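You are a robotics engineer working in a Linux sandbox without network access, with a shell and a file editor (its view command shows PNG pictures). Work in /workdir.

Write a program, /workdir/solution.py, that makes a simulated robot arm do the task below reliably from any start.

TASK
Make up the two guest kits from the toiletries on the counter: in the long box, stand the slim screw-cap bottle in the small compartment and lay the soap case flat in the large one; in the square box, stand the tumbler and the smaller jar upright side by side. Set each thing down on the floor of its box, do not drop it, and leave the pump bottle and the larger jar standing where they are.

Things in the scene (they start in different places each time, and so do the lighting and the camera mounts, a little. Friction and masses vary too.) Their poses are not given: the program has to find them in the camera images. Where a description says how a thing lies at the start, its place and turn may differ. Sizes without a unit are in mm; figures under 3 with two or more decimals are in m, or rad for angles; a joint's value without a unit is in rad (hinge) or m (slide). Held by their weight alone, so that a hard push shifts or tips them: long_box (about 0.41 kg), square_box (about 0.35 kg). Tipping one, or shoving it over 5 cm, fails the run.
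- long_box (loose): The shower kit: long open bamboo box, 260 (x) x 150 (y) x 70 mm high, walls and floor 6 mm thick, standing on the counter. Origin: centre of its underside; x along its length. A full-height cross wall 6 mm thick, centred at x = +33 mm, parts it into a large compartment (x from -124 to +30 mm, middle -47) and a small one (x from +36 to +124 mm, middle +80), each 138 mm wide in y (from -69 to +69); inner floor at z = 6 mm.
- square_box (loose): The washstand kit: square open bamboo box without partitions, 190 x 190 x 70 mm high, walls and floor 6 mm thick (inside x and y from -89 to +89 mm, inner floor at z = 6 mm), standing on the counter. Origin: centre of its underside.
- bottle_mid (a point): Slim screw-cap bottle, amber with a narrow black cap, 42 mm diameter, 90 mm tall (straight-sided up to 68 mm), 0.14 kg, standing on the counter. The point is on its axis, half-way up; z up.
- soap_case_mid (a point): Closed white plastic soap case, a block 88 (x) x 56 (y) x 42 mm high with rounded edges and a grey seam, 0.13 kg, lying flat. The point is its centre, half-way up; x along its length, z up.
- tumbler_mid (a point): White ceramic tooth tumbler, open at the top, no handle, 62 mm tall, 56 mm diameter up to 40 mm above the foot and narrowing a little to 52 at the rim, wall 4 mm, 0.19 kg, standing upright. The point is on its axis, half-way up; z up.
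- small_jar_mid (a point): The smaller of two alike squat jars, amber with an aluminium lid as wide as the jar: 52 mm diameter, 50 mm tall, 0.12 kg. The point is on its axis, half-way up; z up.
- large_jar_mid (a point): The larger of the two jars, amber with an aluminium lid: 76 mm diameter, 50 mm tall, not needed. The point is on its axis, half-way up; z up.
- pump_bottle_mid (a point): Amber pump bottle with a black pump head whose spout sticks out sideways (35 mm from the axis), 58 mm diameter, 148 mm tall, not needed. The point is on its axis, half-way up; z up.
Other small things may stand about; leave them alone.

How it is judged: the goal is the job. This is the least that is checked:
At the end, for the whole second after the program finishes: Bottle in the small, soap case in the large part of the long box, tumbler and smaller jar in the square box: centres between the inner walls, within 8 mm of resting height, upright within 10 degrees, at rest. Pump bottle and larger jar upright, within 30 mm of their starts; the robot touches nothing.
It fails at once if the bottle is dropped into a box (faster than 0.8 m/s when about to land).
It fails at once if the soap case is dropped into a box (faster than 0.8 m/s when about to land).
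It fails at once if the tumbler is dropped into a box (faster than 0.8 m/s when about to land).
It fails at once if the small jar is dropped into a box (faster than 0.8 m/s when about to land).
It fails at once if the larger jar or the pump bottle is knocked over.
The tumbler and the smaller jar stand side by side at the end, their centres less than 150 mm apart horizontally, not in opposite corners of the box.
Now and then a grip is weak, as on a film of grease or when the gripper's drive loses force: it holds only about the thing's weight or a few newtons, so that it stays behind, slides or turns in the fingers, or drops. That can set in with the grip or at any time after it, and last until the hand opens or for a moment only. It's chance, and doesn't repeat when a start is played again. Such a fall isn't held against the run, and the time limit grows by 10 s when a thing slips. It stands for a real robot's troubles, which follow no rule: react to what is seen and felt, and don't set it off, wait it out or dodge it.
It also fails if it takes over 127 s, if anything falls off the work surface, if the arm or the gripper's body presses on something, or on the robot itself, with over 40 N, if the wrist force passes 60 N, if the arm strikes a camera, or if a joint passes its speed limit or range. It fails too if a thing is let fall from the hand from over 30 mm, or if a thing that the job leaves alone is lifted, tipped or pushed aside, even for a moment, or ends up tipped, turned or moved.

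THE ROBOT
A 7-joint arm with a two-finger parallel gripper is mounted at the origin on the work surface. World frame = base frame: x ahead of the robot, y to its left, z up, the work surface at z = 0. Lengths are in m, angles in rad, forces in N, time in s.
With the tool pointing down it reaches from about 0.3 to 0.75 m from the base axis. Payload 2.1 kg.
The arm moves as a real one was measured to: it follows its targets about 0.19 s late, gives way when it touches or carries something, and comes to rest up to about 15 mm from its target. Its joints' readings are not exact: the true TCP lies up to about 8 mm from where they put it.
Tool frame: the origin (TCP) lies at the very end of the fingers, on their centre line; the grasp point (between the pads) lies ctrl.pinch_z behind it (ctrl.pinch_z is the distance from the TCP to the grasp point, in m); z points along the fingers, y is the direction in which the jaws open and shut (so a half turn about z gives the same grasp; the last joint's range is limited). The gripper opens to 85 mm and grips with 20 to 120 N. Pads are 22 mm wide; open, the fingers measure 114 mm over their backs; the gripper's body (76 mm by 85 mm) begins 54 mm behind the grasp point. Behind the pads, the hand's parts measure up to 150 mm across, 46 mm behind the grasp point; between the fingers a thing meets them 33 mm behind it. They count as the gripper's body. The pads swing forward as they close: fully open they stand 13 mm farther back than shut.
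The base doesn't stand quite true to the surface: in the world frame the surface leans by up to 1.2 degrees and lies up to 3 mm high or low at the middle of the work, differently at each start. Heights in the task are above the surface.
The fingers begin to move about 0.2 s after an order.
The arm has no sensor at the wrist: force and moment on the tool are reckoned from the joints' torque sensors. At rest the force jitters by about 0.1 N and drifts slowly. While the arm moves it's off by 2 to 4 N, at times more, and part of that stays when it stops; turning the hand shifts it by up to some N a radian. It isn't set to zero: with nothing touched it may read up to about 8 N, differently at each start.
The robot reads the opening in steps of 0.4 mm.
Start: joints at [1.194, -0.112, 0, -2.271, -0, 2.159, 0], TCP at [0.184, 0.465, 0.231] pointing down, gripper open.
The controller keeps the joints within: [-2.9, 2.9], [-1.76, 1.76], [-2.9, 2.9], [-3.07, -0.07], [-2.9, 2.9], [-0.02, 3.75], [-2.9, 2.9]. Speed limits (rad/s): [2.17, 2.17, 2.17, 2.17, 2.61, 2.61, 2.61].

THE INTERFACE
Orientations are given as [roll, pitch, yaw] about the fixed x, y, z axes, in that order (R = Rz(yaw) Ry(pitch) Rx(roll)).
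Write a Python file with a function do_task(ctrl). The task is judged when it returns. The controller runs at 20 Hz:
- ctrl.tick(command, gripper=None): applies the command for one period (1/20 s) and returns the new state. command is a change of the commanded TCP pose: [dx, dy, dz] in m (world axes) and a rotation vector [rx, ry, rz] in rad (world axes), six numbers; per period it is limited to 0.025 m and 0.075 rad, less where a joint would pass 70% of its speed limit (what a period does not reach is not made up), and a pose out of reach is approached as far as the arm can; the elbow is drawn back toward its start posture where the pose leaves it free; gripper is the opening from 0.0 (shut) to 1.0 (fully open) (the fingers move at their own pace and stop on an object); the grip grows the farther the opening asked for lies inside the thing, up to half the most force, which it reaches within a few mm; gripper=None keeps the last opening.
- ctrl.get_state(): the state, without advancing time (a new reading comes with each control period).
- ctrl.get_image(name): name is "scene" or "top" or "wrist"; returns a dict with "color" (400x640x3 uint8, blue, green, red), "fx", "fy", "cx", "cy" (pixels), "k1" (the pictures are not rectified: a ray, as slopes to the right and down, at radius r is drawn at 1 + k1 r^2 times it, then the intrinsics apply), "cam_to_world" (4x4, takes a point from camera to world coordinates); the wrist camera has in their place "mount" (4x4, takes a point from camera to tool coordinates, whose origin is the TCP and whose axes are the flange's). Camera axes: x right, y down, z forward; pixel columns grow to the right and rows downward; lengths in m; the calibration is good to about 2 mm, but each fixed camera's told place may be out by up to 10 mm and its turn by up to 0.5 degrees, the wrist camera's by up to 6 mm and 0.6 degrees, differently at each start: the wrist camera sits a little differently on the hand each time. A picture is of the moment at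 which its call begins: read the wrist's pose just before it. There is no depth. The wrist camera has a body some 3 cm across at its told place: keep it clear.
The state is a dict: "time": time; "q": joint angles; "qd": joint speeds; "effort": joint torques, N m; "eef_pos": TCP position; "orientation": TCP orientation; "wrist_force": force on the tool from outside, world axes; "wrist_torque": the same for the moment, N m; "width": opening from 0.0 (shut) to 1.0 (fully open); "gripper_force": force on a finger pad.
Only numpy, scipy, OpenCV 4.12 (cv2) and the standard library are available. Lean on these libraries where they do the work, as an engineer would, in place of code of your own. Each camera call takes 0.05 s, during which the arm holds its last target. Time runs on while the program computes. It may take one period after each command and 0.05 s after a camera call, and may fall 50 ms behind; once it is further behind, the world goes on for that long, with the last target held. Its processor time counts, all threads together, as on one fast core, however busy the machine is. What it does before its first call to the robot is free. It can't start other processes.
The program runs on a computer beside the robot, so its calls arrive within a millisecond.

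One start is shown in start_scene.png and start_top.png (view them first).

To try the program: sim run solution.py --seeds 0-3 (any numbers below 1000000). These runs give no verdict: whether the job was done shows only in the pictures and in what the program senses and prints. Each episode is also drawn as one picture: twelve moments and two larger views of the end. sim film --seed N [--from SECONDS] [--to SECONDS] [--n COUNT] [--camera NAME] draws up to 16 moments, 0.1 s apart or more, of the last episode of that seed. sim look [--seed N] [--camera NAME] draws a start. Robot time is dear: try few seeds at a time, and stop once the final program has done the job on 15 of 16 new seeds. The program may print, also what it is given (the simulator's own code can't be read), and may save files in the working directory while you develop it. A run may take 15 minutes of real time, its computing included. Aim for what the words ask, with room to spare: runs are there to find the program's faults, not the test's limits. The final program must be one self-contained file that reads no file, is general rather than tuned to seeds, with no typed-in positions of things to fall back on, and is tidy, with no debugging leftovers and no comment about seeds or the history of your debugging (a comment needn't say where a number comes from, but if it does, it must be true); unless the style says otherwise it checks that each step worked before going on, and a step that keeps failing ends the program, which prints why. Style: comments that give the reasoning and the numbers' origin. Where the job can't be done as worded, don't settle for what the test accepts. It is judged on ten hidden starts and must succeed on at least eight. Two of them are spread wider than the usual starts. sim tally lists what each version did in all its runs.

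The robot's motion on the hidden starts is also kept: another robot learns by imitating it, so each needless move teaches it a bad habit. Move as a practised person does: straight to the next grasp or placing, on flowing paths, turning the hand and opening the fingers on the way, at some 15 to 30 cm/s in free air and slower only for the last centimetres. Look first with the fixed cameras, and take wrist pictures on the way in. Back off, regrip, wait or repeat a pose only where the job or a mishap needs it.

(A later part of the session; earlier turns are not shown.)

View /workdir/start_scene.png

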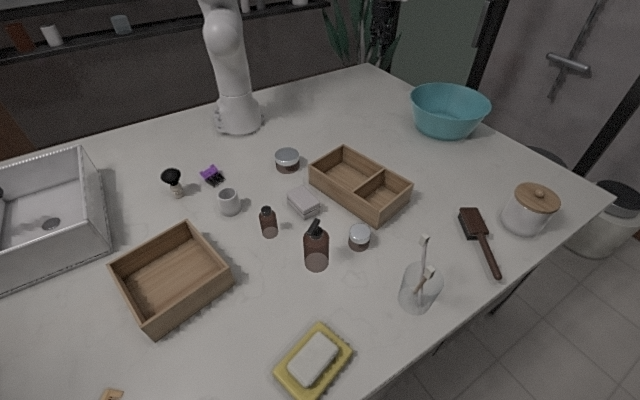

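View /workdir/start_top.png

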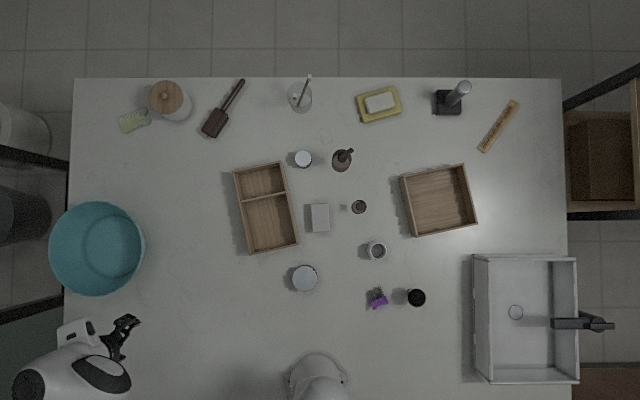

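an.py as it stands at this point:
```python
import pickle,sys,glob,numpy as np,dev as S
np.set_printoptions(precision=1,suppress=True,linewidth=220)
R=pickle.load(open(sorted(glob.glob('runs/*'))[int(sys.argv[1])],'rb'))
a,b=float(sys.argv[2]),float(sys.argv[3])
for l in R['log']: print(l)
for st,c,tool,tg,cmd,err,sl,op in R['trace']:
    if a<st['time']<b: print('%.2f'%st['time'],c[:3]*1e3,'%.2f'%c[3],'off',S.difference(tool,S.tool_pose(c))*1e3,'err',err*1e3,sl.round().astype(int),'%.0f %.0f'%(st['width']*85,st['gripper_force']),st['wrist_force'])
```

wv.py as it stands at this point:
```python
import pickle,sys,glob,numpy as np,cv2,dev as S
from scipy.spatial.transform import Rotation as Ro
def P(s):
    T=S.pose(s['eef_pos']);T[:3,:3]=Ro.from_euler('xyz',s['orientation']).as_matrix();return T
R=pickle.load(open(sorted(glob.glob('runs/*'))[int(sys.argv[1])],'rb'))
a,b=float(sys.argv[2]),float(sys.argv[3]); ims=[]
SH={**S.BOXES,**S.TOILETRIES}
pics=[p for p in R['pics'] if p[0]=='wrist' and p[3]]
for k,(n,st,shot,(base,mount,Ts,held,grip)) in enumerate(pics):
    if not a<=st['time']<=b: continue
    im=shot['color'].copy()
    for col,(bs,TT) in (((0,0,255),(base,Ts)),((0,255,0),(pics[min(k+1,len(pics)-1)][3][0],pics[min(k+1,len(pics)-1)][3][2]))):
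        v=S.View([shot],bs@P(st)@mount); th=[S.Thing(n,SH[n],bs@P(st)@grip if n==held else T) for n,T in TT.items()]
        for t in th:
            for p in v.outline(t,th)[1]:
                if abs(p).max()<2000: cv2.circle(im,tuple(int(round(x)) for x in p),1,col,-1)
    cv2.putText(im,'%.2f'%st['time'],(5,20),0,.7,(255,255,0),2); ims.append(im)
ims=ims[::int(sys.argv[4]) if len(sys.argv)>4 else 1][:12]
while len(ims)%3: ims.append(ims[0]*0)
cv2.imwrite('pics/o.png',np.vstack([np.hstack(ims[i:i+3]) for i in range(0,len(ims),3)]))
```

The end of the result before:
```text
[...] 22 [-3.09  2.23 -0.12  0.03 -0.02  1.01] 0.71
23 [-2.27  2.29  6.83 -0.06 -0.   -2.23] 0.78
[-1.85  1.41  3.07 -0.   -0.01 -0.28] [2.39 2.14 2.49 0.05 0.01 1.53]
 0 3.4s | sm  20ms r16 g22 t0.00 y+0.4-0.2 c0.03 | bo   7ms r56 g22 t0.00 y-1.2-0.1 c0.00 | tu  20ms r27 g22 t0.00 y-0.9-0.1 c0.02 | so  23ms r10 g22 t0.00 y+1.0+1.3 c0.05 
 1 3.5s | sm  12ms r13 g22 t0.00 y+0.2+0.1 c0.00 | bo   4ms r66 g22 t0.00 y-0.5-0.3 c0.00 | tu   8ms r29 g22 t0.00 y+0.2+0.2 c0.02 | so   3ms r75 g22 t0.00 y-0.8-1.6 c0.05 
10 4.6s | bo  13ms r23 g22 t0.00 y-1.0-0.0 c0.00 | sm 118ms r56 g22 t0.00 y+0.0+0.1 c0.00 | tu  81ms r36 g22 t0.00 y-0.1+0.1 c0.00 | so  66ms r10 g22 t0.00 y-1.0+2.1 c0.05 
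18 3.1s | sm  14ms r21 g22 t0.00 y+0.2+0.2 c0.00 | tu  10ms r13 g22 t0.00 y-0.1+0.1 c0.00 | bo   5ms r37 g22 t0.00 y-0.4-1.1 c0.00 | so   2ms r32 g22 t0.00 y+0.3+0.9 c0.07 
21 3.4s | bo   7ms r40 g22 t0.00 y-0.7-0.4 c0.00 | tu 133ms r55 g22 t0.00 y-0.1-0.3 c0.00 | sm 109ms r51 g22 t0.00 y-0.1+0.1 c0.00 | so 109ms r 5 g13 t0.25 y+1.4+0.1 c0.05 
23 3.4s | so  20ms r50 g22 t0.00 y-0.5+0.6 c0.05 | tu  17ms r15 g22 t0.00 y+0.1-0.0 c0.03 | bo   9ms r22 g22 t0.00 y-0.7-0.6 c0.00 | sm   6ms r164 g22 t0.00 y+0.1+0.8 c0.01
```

```bash
cd /workdir; mkdir -p old; mv runs/* old/; sim run dev.py --seeds 0-2; python3 an.py 0 0 0
```

```text
seed 0: ran (34.3 s, 3.05 s of it while the program computed)
  peaks (forces smoothed over 0.04 s; joint_speed as a share of its limit): {'wrist_N': 10.84, 'joint_speed': 0.48}
  printed:
    next small jar 3.25 [0.48 0.04 0.01 1.57 0.  ] 0.07 [16.32]
    grip small jar 6.90 50.66 62.70 [ 0.44 -1.21 13.78] [ 1.23 -0.46  0.26]
    down small jar 10.40 3.90 [ 1.66  1.32 12.98] [-5.7 -5.1 -5.2 -5.5 -5.6 -5.1 -4.8  1.5] [21.7 21.1 20.5 19.8 18.8 17.6 16.2 16.1]
    next bottle 10.70 [ 0.53 -0.02  0.04  0.17  0.  ] 0.06 [55.43]
    placed small jar 0.94 [ 2.29 38.22  6.  ]
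    grip bottle 14.00 40.18 60.49 [ 0.01 -0.52 41.77] [ 0.05 -0.4   0.6 ]
    down bottle 16.90 5.34 [-0.28 -0.06  9.13] [-7.5 -7.4 -7.5 -7.4 -7.4 -7.6 -7.1 -3.8] [26.6 24.3 22.7 21.6 20.7 19.9 19.2 18.2]
    next tumbler 17.20 [ 0.67  0.01  0.02 -0.87  0.  ] 0.08 [27.36]
    placed bottle 1.00 [84.73 -0.64  6.  ]
    grip tumbler 20.50 53.10 67.40 [-1.04  2.31 18.9 ] [2.4  0.57 2.19]
    down tumbler 23.85 5.99 [ 1.15  2.13 11.95] [-7.4 -7.1 -7.5 -7.1 -6.8 -7.2 -6.3 -2.6] [24.3 22.8 21.8 20.9 20.2 19.4 18.4 18.1]
    next soap case 24.15 [ 0.36  0.18  0.01 -0.02  0.  ] 0.08 [11.14]
    placed tumbler 1.00 [  0.28 -39.21   6.  ]
    grip soap case 28.50 55.20 64.86 [24.02  1.87 10.52] [ 2.05  1.79 -2.1 ]
    down soap case 31.50 10.45 [ 0.06 -0.04 11.35] [-7.  -7.5 -7.8 -7.1 -4.9 -6.9 -4.1 -3.8] [30.7 27.8 25.6 24.1 22.9 22.6 22.7 22.4]
    placed soap case 0.78 [-45.48   3.39   6.  ]
    Both kits are made up.
    end 32.95
seed 1: ran (39.22 s, 3.12 s of it while the program computed)
  peaks (forces smoothed over 0.04 s; joint_speed as a share of its limit): {'wrist_N': 10.33, 'joint_speed': 0.42}
  printed:
    next small jar 2.89 [0.55 0.03 0.01 1.4  0.  ] 0.07 [13.19]
    grip small jar 7.09 50.66 63.01 [-2.43 -1.58 16.68] [1.94 1.9  3.19]
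    down small jar 10.94 4.96 [ 1.11 -1.21 12.59] [-2.1 -2.1 -2.2 -1.8 -1.6 -1.9 -1.1  5.4] [23.7 22.8 22.  21.1 20.1 18.9 17.5 17.2]
    next bottle 11.24 [0.68 0.04 0.04 0.87 0.  ] 0.06 [60.6]
    placed small jar 1.00 [-40.29  -3.19   6.  ]
    grip bottle 14.64 40.18 60.56 [-1.21  0.62 42.08] [0.26 0.97 0.92]
    down bottle 17.54 4.64 [ 0.09  0.57 11.74] [-2.2 -2.  -1.7 -2.3 -2.  -1.9  0.9  2.2] [22.2 21.  20.3 19.6 19.  18.2 17.1 16.6]
    next tumbler 17.84 [ 0.66 -0.08  0.02  0.87  0.  ] 0.08 [28.97]
    placed bottle 0.98 [82.   -1.57  6.  ]
    grip tumbler 20.34 53.80 65.18 [-1.47 -1.49 19.36] [2.05 0.17 2.65]
    inhand tumbler 0.47 0.20 0.63 [  -4.9     0.      2.53    0.   -120.      0.  ]
    inhand tumbler 0.25 0.12 0.38 [ -12.95    0.04    3.6    -0.   -300.      0.  ]
    inhand tumbler 0.39 0.19 0.50 [  6.01   0.03  11.82   0.   120.    -0.  ]
    inhand tumbler 0.28 0.13 0.46 [  6.4    0.05  14.79   0.   120.    -0.  ]
    down tumbler 24.45 7.56 [ 0.43 -1.85  8.89] [-4.5 -3.8 -3.4 -3.  -2.9 -2.7 -3.  -2.7] [29.  25.7 23.6 22.2 21.4 21.  20.6 20.2]
    next soap case 24.75 [ 0.44 -0.02  0.01  0.31  0.  ] 0.08 [75.19]
    placed tumbler 1.00 [40.53 -3.06  6.  ]
    grip soap case 28.85 54.85 65.37 [-1.37 -0.87 14.45] [ 1.56 -0.39  1.73]
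    inhand soap case 0.30 0.26 0.57 [  -5.34    0.1    11.52    0.   -120.     -0.  ]
    soap case: has slid in the fingers
    inhand soap case 0.38 0.25 0.38 [ 0. -0. -0.  0. -0.  0.]
    down soap case 30.82 -7.83 [ 1.83 -1.02  7.14] [-3.3 -3.2 -3.3 -3.2 -3.2 -3.2 -3.3 10.5] [21.2 19.1 17.5 16.1 14.9 13.6 12.3 10.8]
    next soap case 31.12 [ 0.44 -0.02  0.01  0.31  0.  ] 0.08 [84.23]
    placed soap case 0.56 [ -4.76 213.25  -0.  ]
    grip soap case 33.12 54.85 64.70 [-1.58 -2.28 11.95] [ 2.13 -1.71 -0.76]
    inhand soap case 0.33 0.22 0.49 [  7.14   0.05  26.75  -0.   120.    -0.  ]
    inhand soap case 0.40 0.24 0.49 [  -9.42    0.01    7.48    0.   -240.     -0.  ]
    inhand soap case 0.37 0.24 0.51 [  -9.44    0.01    7.47    0.   -240.     -0.  ]
    down soap case 36.42 3.85 [-0.39  0.09  9.65] [-1.9 -2.2 -2.2 -1.8 -1.7 -1.8 -1.9 28. ] [24.3 22.8 21.7 20.9 20.1 19.3 18.4 17.2]
    placed soap case 0.93 [-47.64  -2.47   6.  ]
    Both kits are made up.
    end 37.8667
seed 2: ran (46.56 s, 2.36 s of it while the program computed)
  peaks (forces smoothed over 0.04 s; joint_speed as a share of its limit): {'wrist_N': 10.75, 'joint_speed': 0.53}
  printed:
    next small jar 2.31 [0.46 0.11 0.01 1.22 0.  ] 0.07 [25.38]
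    grip small jar 5.66 50.66 62.93 [-0.79 -2.18 14.66] [ 2.32 -0.01  1.14]
    inhand small jar 0.48 0.47 0.92 [  4.36   0.01   2.83   0.   120.     0.  ]
    small jar: has slid in the fingers
    down small jar 7.33 1.86 [0.22 0.67 5.83] [-5.5 -5.5 -6.4 -5.9 -5.  -4.3 -5.   1.6] [40.5 35.4 30.6 26.3 22.7 19.9 20.2 20.4]
    next small jar 7.63 [0.46 0.11 0.01 1.21 0.  ] 0.07 [26.55]
    placed small jar 0.98 [311.17  28.87  -0.  ]
    grip small jar 9.53 50.66 63.06 [-0.63 -2.12 13.46] [ 2.2  -0.13 -0.06]
    inhand small jar 0.50 0.47 0.88 [  3.85  -0.    -0.16   0.   120.    -0.  ]
    small jar: has slid in the fingers
    down small jar 11.22 -0.95 [-2.35  1.58  2.28] [-6.7 -6.8 -6.8 -6.5 -6.8 -4.7 -4.7 -2.6] [40.8 35.6 30.9 26.7 23.2 20.5 18.6 17.6]
    next small jar 11.52 [0.46 0.11 0.01 1.21 0.  ] 0.07 [28.08]
    placed small jar 0.97 [315.78  30.04   0.  ]
    grip small jar 13.47 50.66 63.16 [-0.84 -2.02 13.5 ] [ 2.17  0.1  -0.02]
    inhand small jar 0.48 0.48 0.80 [  4.58   0.02   5.83   0.   120.    -0.  ]
    small jar: has slid in the fingers
    down small jar 15.25 -4.37 [-2.62  0.81  2.94] [-6.7 -6.8 -6.4 -6.2 -6.2 -5.8 -5.8 -0.7] [30.1 26.  22.6 19.8 17.8 16.3 15.3 14.5]
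    next small jar 15.55 [0.46 0.12 0.01 1.21 0.  ] 0.07 [29.52]
    placed small jar 0.97 [318.33  30.35   0.  ]
    grip small jar 17.50 50.66 63.17 [-0.98 -2.05 13.7 ] [2.25 0.21 0.18]
    inhand small jar 0.44 0.44 0.85 [  3.89   0.    -0.12   0.   120.    -0.  ]
    small jar: has slid in the fingers
    down small jar 20.76 5.03 [ 0.98 -0.74  9.62] [-7.1 -6.7 -6.8 -6.7 -6.6 -6.6 -5.8 -1.1] [26.2 24.3 22.9 21.7 20.6 19.6 18.5 17.3]
    next bottle 21.06 [ 0.66 -0.15  0.04  0.87  0.  ] 0.06 [15.15]
    placed small jar 0.93 [39.26 -2.34  6.  ]
    grip bottle 24.31 40.18 61.33 [ 0.14  1.38 43.69] [-1.18  0.82  2.52]
    down bottle 28.51 5.40 [0.8  0.77 9.59] [-6.6 -6.  -6.2 -6.3 -5.8 -5.6 -5.9 -1.9] [26.7 24.6 23.1 22.  21.1 20.3 19.3 18.2]
    next tumbler 28.81 [0.69 0.07 0.02 0.17 0.  ] 0.08 [48.55]
    placed bottle 1.00 [84.62  0.71  6.  ]
    grip tumbler 32.06 53.45 66.00 [ 0.91  0.68 20.11] [-1.02  0.46  3.39]
    down tumbler 35.96 4.16 [ 0.43 -0.5  10.2 ] [-7.5 -7.2 -7.  -7.2 -6.3 -6.6 -6.7 -1.4] [22.8 21.4 20.4 19.8 19.2 18.6 17.7 16.6]
    next soap case 36.26 [ 0.57  0.04  0.01 -0.73  0.  ] 0.08 [26.14]
    placed tumbler 0.96 [-41.93  -2.95   6.  ]
    grip soap case 39.91 54.85 65.96 [-0.89  0.74 14.09] [ 1.15 -0.05  1.37]
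    down soap case 43.81 2.11 [-0.03  0.69  9.38] [-6.3 -5.7 -5.8 -5.7 -5.6 -5.4 -5.   0.5] [22.7 21.6 20.8 20.1 19.3 18.3 17.1 15.7]
    placed soap case 0.91 [-43.79   0.84   6.  ]
    Both kits are made up.
    end 45.2583
seed 0 drawn, picture: /workdir/pics/film_34_0.png
seed 1 drawn, picture: /workdir/pics/film_34_1.png
seed 2 drawn, picture: /workdir/pics/film_34_2.png
3 run
next small jar 3.25 [0.48 0.04 0.01 1.57 0.  ] 0.07 [16.32]
locate 3.75 ['lo'] 0.78 11.39 5.43 [ -3.5   -2.58 -13.62   3.02   3.96  -2.55]
locate 4.20 ['lo', 'so'] 0.65 5.82 4.71 [ 2.34  0.01  1.34 -3.14  4.    3.86]
locate 4.65 ['lo', 'so'] 0.74 5.33 3.47 [ 1.59  2.23  3.58 -1.74  4.2   0.67]
locate 5.10 ['lo', 'sm', 'so'] 0.71 4.37 3.02 [ 1.41  1.9   1.83 -1.33  1.79 -4.8 ]
shows small jar 0.92 36
locate 5.55 ['lo', 'bo', 'sm', 'so'] 0.77 3.84 2.31 [ 1.33 -1.01  4.27 -0.83  2.4  -4.72]
shows small jar 0.84 61
locate 6.00 ['la', 'tu', 'bo', 'sm'] 0.88 3.26 1.61 [ 2.25 -1.44  2.01 -1.81  1.79 -4.52]
shows small jar 0.90 63
grip small jar 6.90 50.66 62.70 [ 0.44 -1.21 13.78] [ 1.23 -0.46  0.26]
locate 7.40 ['la', 'bo'] 0.98 1.93 1.45 [-0.01 -0.44 -0.18  0.03 -0.06 -0.02]
shows small jar 0.78 32
locate 7.85 ['la', 'pu', 'tu', 'bo'] 0.89 3.06 1.75 [-0.62  2.44  0.21  1.95  1.35 -2.2 ]
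shows small jar 0.81 32
locate 8.30 ['sq', 'la', 'pu', 'bo'] 0.87 3.10 1.92 [ 2.09  0.67  1.3   0.73  0.38 -0.54]
shows small jar 0.78 32
locate 8.75 ['sq', 'la'] 0.99 3.43 1.90 [ 3.1   0.86 -0.42  2.12  0.94 -0.17]
shows small jar 0.81 32
locate 9.20 ['sq'] 1.00 3.06 2.13 [ 1.97  0.72  0.61  0.35 -0.6   0.55]
shows small jar 0.91 32
down small jar 10.40 3.90 [ 1.66  1.32 12.98] [-5.7 -5.1 -5.2 -5.5 -5.6 -5.1 -4.8  1.5] [21.7 21.1 20.5 19.8 18.8 17.6 16.2 16.1]
next bottle 10.70 [ 0.53 -0.02  0.04  0.17  0.  ] 0.06 [55.43]
locate 11.20 ['sq', 'sm'] 0.92 2.66 2.19 [ 0.28  0.01  0.57  0.77 -0.32 -0.12]
shows small jar 0.94 63
placed small jar 0.94 [ 2.29 38.22  6.  ]
locate 11.65 ['sq', 'sm'] 0.88 3.19 2.07 [-0.58  0.06 -0.57  1.09 -0.47  0.51]
locate 12.10 ['sq', 'la', 'pu', 'tu', 'sm'] 0.88 4.03 1.87 [-0.86 -1.13  0.49  2.47 -0.34 -0.95]
locate 12.55 ['sq', 'la', 'pu', 'tu', 'bo', 'sm'] 0.89 4.00 1.80 [-1.6  -0.09 -1.62  1.43  1.23 -0.07]
shows bottle 1.00 43
locate 13.00 ['sq', 'la', 'tu', 'bo'] 0.85 3.34 1.63 [-0.46 -0.99 -1.72  0.21  0.49  0.93]
shows bottle 0.98 55
grip bottle 14.00 40.18 60.49 [ 0.01 -0.52 41.77] [ 0.05 -0.4   0.6 ]
locate 14.50 ['la', 'tu'] 0.78 2.16 1.51 [ 0.7  -1.43  0.64 -0.36  0.42  0.86]
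shows bottle 0.77 43
locate 14.95 ['lo', 'la', 'so'] 0.77 3.12 1.94 [-2.18  1.18 -0.39  0.86  0.98  0.6 ]
shows bottle 0.79 43
locate 15.40 ['lo', 'so'] 0.94 3.46 1.94 [-2.3   1.33 -1.9  -1.71  0.77  0.7 ]
shows bottle 0.74 43
locate 15.85 ['lo'] 0.84 3.05 1.94 [-1.18  0.32 -3.08 -0.78  0.54  0.25]
shows bottle 0.84 43
down bottle 16.90 5.34 [-0.28 -0.06  9.13] [-7.5 -7.4 -7.5 -7.4 -7.4 -7.6 -7.1 -3.8] [26.6 24.3 22.7 21.6 20.7 19.9 19.2 18.2]
next tumbler 17.20 [ 0.67  0.01  0.02 -0.87  0.  ] 0.08 [27.36]
locate 17.70 ['lo', 'bo'] 0.93 2.41 1.60 [ 0.71 -1.45 -0.62 -0.77 -0.66  0.52]
shows bottle 1.00 55
placed bottle 1.00 [84.73 -0.64  6.  ]
locate 18.15 ['lo', 'bo'] 0.98 2.68 1.77 [-0.48  1.97  0.22  1.37 -0.24  0.3 ]
locate 18.60 ['lo', 'bo'] 0.99 3.26 1.88 [ 1.73 -0.15  2.12  1.88 -2.47 -0.52]
locate 19.05 ['tu'] 0.86 3.47 2.24 [ 1.17 -0.87  2.13 -2.1  -1.69  0.89]
shows tumbler 0.90 59
locate 19.50 ['pu', 'tu'] 0.84 3.28 1.77 [ 1.17 -0.77  1.78 -0.01 -1.39 -0.68]
shows tumbler 0.90 83
grip tumbler 20.50 53.10 67.40 [-1.04  2.31 18.9 ] [2.4  0.57 2.19]
locate 21.00 ['pu'] 0.00 2.24 2.24 [ 0.  0.  0. -0.  0. -0.]
shows tumbler 0.91 34
locate 21.45 ['la'] 0.91 3.58 2.42 [ 1.   -0.41 -0.68  0.43 -1.38  0.6 ]
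shows tumbler 0.82 34
locate 21.90 ['sq', 'la', 'pu', 'sm'] 0.90 3.74 2.32 [ 1.88  0.46  3.24 -0.17 -1.75 -0.19]
shows tumbler 0.82 34
locate 22.35 ['sq', 'pu', 'sm'] 0.90 3.75 2.06 [ 1.6   0.22  1.38 -0.85  0.15  0.46]
shows tumbler 0.91 34
locate 22.80 ['sq', 'sm'] 0.91 3.15 2.10 [ 1.11  0.26 -0.11  1.   -0.65 -0.05]
shows tumbler 0.91 34
down tumbler 23.85 5.99 [ 1.15  2.13 11.95] [-7.4 -7.1 -7.5 -7.1 -6.8 -7.2 -6.3 -2.6] [24.3 22.8 21.8 20.9 20.2 19.4 18.4 18.1]
next soap case 24.15 [ 0.36  0.18  0.01 -0.02  0.  ] 0.08 [11.14]
locate 24.65 ['sq', 'tu', 'sm'] 0.92 2.42 1.77 [-0.55 -1.17 -0.28  0.75 -1.09  0.32]
shows tumbler 1.00 82
placed tumbler 1.00 [  0.28 -39.21   6.  ]
locate 25.10 ['sq', 'tu', 'sm'] 0.90 2.78 1.74 [-0.04  0.41  0.11  2.25 -1.95  0.08]
locate 25.55 ['sq', 'pu', 'tu', 'sm'] 0.87 3.60 1.82 [-2.17 -0.43  0.37  1.9  -1.27 -3.79]
locate 26.00 ['sq', 'la'] 0.88 3.66 1.84 [-0.53 -0.8  -0.64  1.87  1.26  2.62]
locate 26.45 ['la'] 0.93 3.54 2.01 [-3.18 -0.8  -0.25 -1.47  1.02 -0.63]
locate 26.90 ['lo', 'so'] 0.47 3.64 2.44 [-1.89  1.49 -0.55  1.74  1.83 -2.25]
shows soap case 0.46 39
locate 27.35 ['lo', 'so'] 0.52 3.84 2.31 [-2.34 -3.8  -0.33 -1.27  1.6   0.17]
shows soap case 0.72 64
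grip soap case 28.50 55.20 64.86 [24.02  1.87 10.52] [ 2.05  1.79 -2.1 ]
locate 29.00 [] 0.00 2.94 2.94 [-0.  0.  0.  0. -0.  0.]
locate 29.45 ['lo'] 0.73 4.24 3.74 [-0.26 -0.2  -0.2  -0.29  0.24  0.04]
locate 29.90 ['lo'] 1.00 4.58 3.38 [-0.18 -1.78 -1.1  -1.56  0.73 -0.12]
locate 30.35 ['lo'] 0.85 4.55 2.77 [ 1.99  1.33 -0.26 -1.12 -0.97 -0.93]
locate 30.80 ['lo', 'bo'] 0.90 3.04 2.32 [ 1.78 -0.71 -0.93 -2.44 -1.35 -1.08]
down soap case 31.50 10.45 [ 0.06 -0.04 11.35] [-7.  -7.5 -7.8 -7.1 -4.9 -6.9 -4.1 -3.8] [30.7 27.8 25.6 24.1 22.9 22.6 22.7 22.4]
locate 32.90 ['lo', 'bo', 'so'] 0.74 3.31 2.39 [-2.25  2.26 -1.   -1.78  2.59  2.33]
shows soap case 0.78 55
placed soap case 0.78 [-45.48   3.39   6.  ]
```

```bash
cd /workdir; cat > ih.py <<'E'
exec(open('wv.py').read().split('R=pickle')[0])
SH={**S.BOXES,**S.TOILETRIES};ims=[]
for f in sorted(glob.glob('runs/*'))[int(sys.argv[1]):int(sys.argv[2])]:
    R=pickle.load(open(f,'rb'));k=0;prev=None
    for n,st,shot,info in R['pics']:
        if n!='wrist' or not info or not info[3]: prev=None; continue
        base,mount,Ts,held,grip=info
        k=k+1 if prev==held else 0; prev=held
        if k not in (0,3): continue
        v=S.View([shot],mount); im=cv2.resize(shot['color'][110:380,200:440],None,fx=1.3,fy=1.3)
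        for p in v.outline(S.Thing(held,SH[held],grip))[1]: cv2.circle(im,tuple(int(round(x)) for x in (p-[200,110]+.5)*1.3),1,(0,255,0),-1)
        cv2.putText(im,'%.2f'%st['time'],(5,20),0,.7,(255,255,0),2); ims.append(im)
ims=ims[:24]
while len(ims)%6: ims.append(ims[0]*0)
cv2.imwrite('pics/o.png',np.vstack([np.hstack(ims[i:i+6]) for i in range(0,len(ims),6)]))
E
python3 ih.py 1 3
```

View /workdir/pics/o.png

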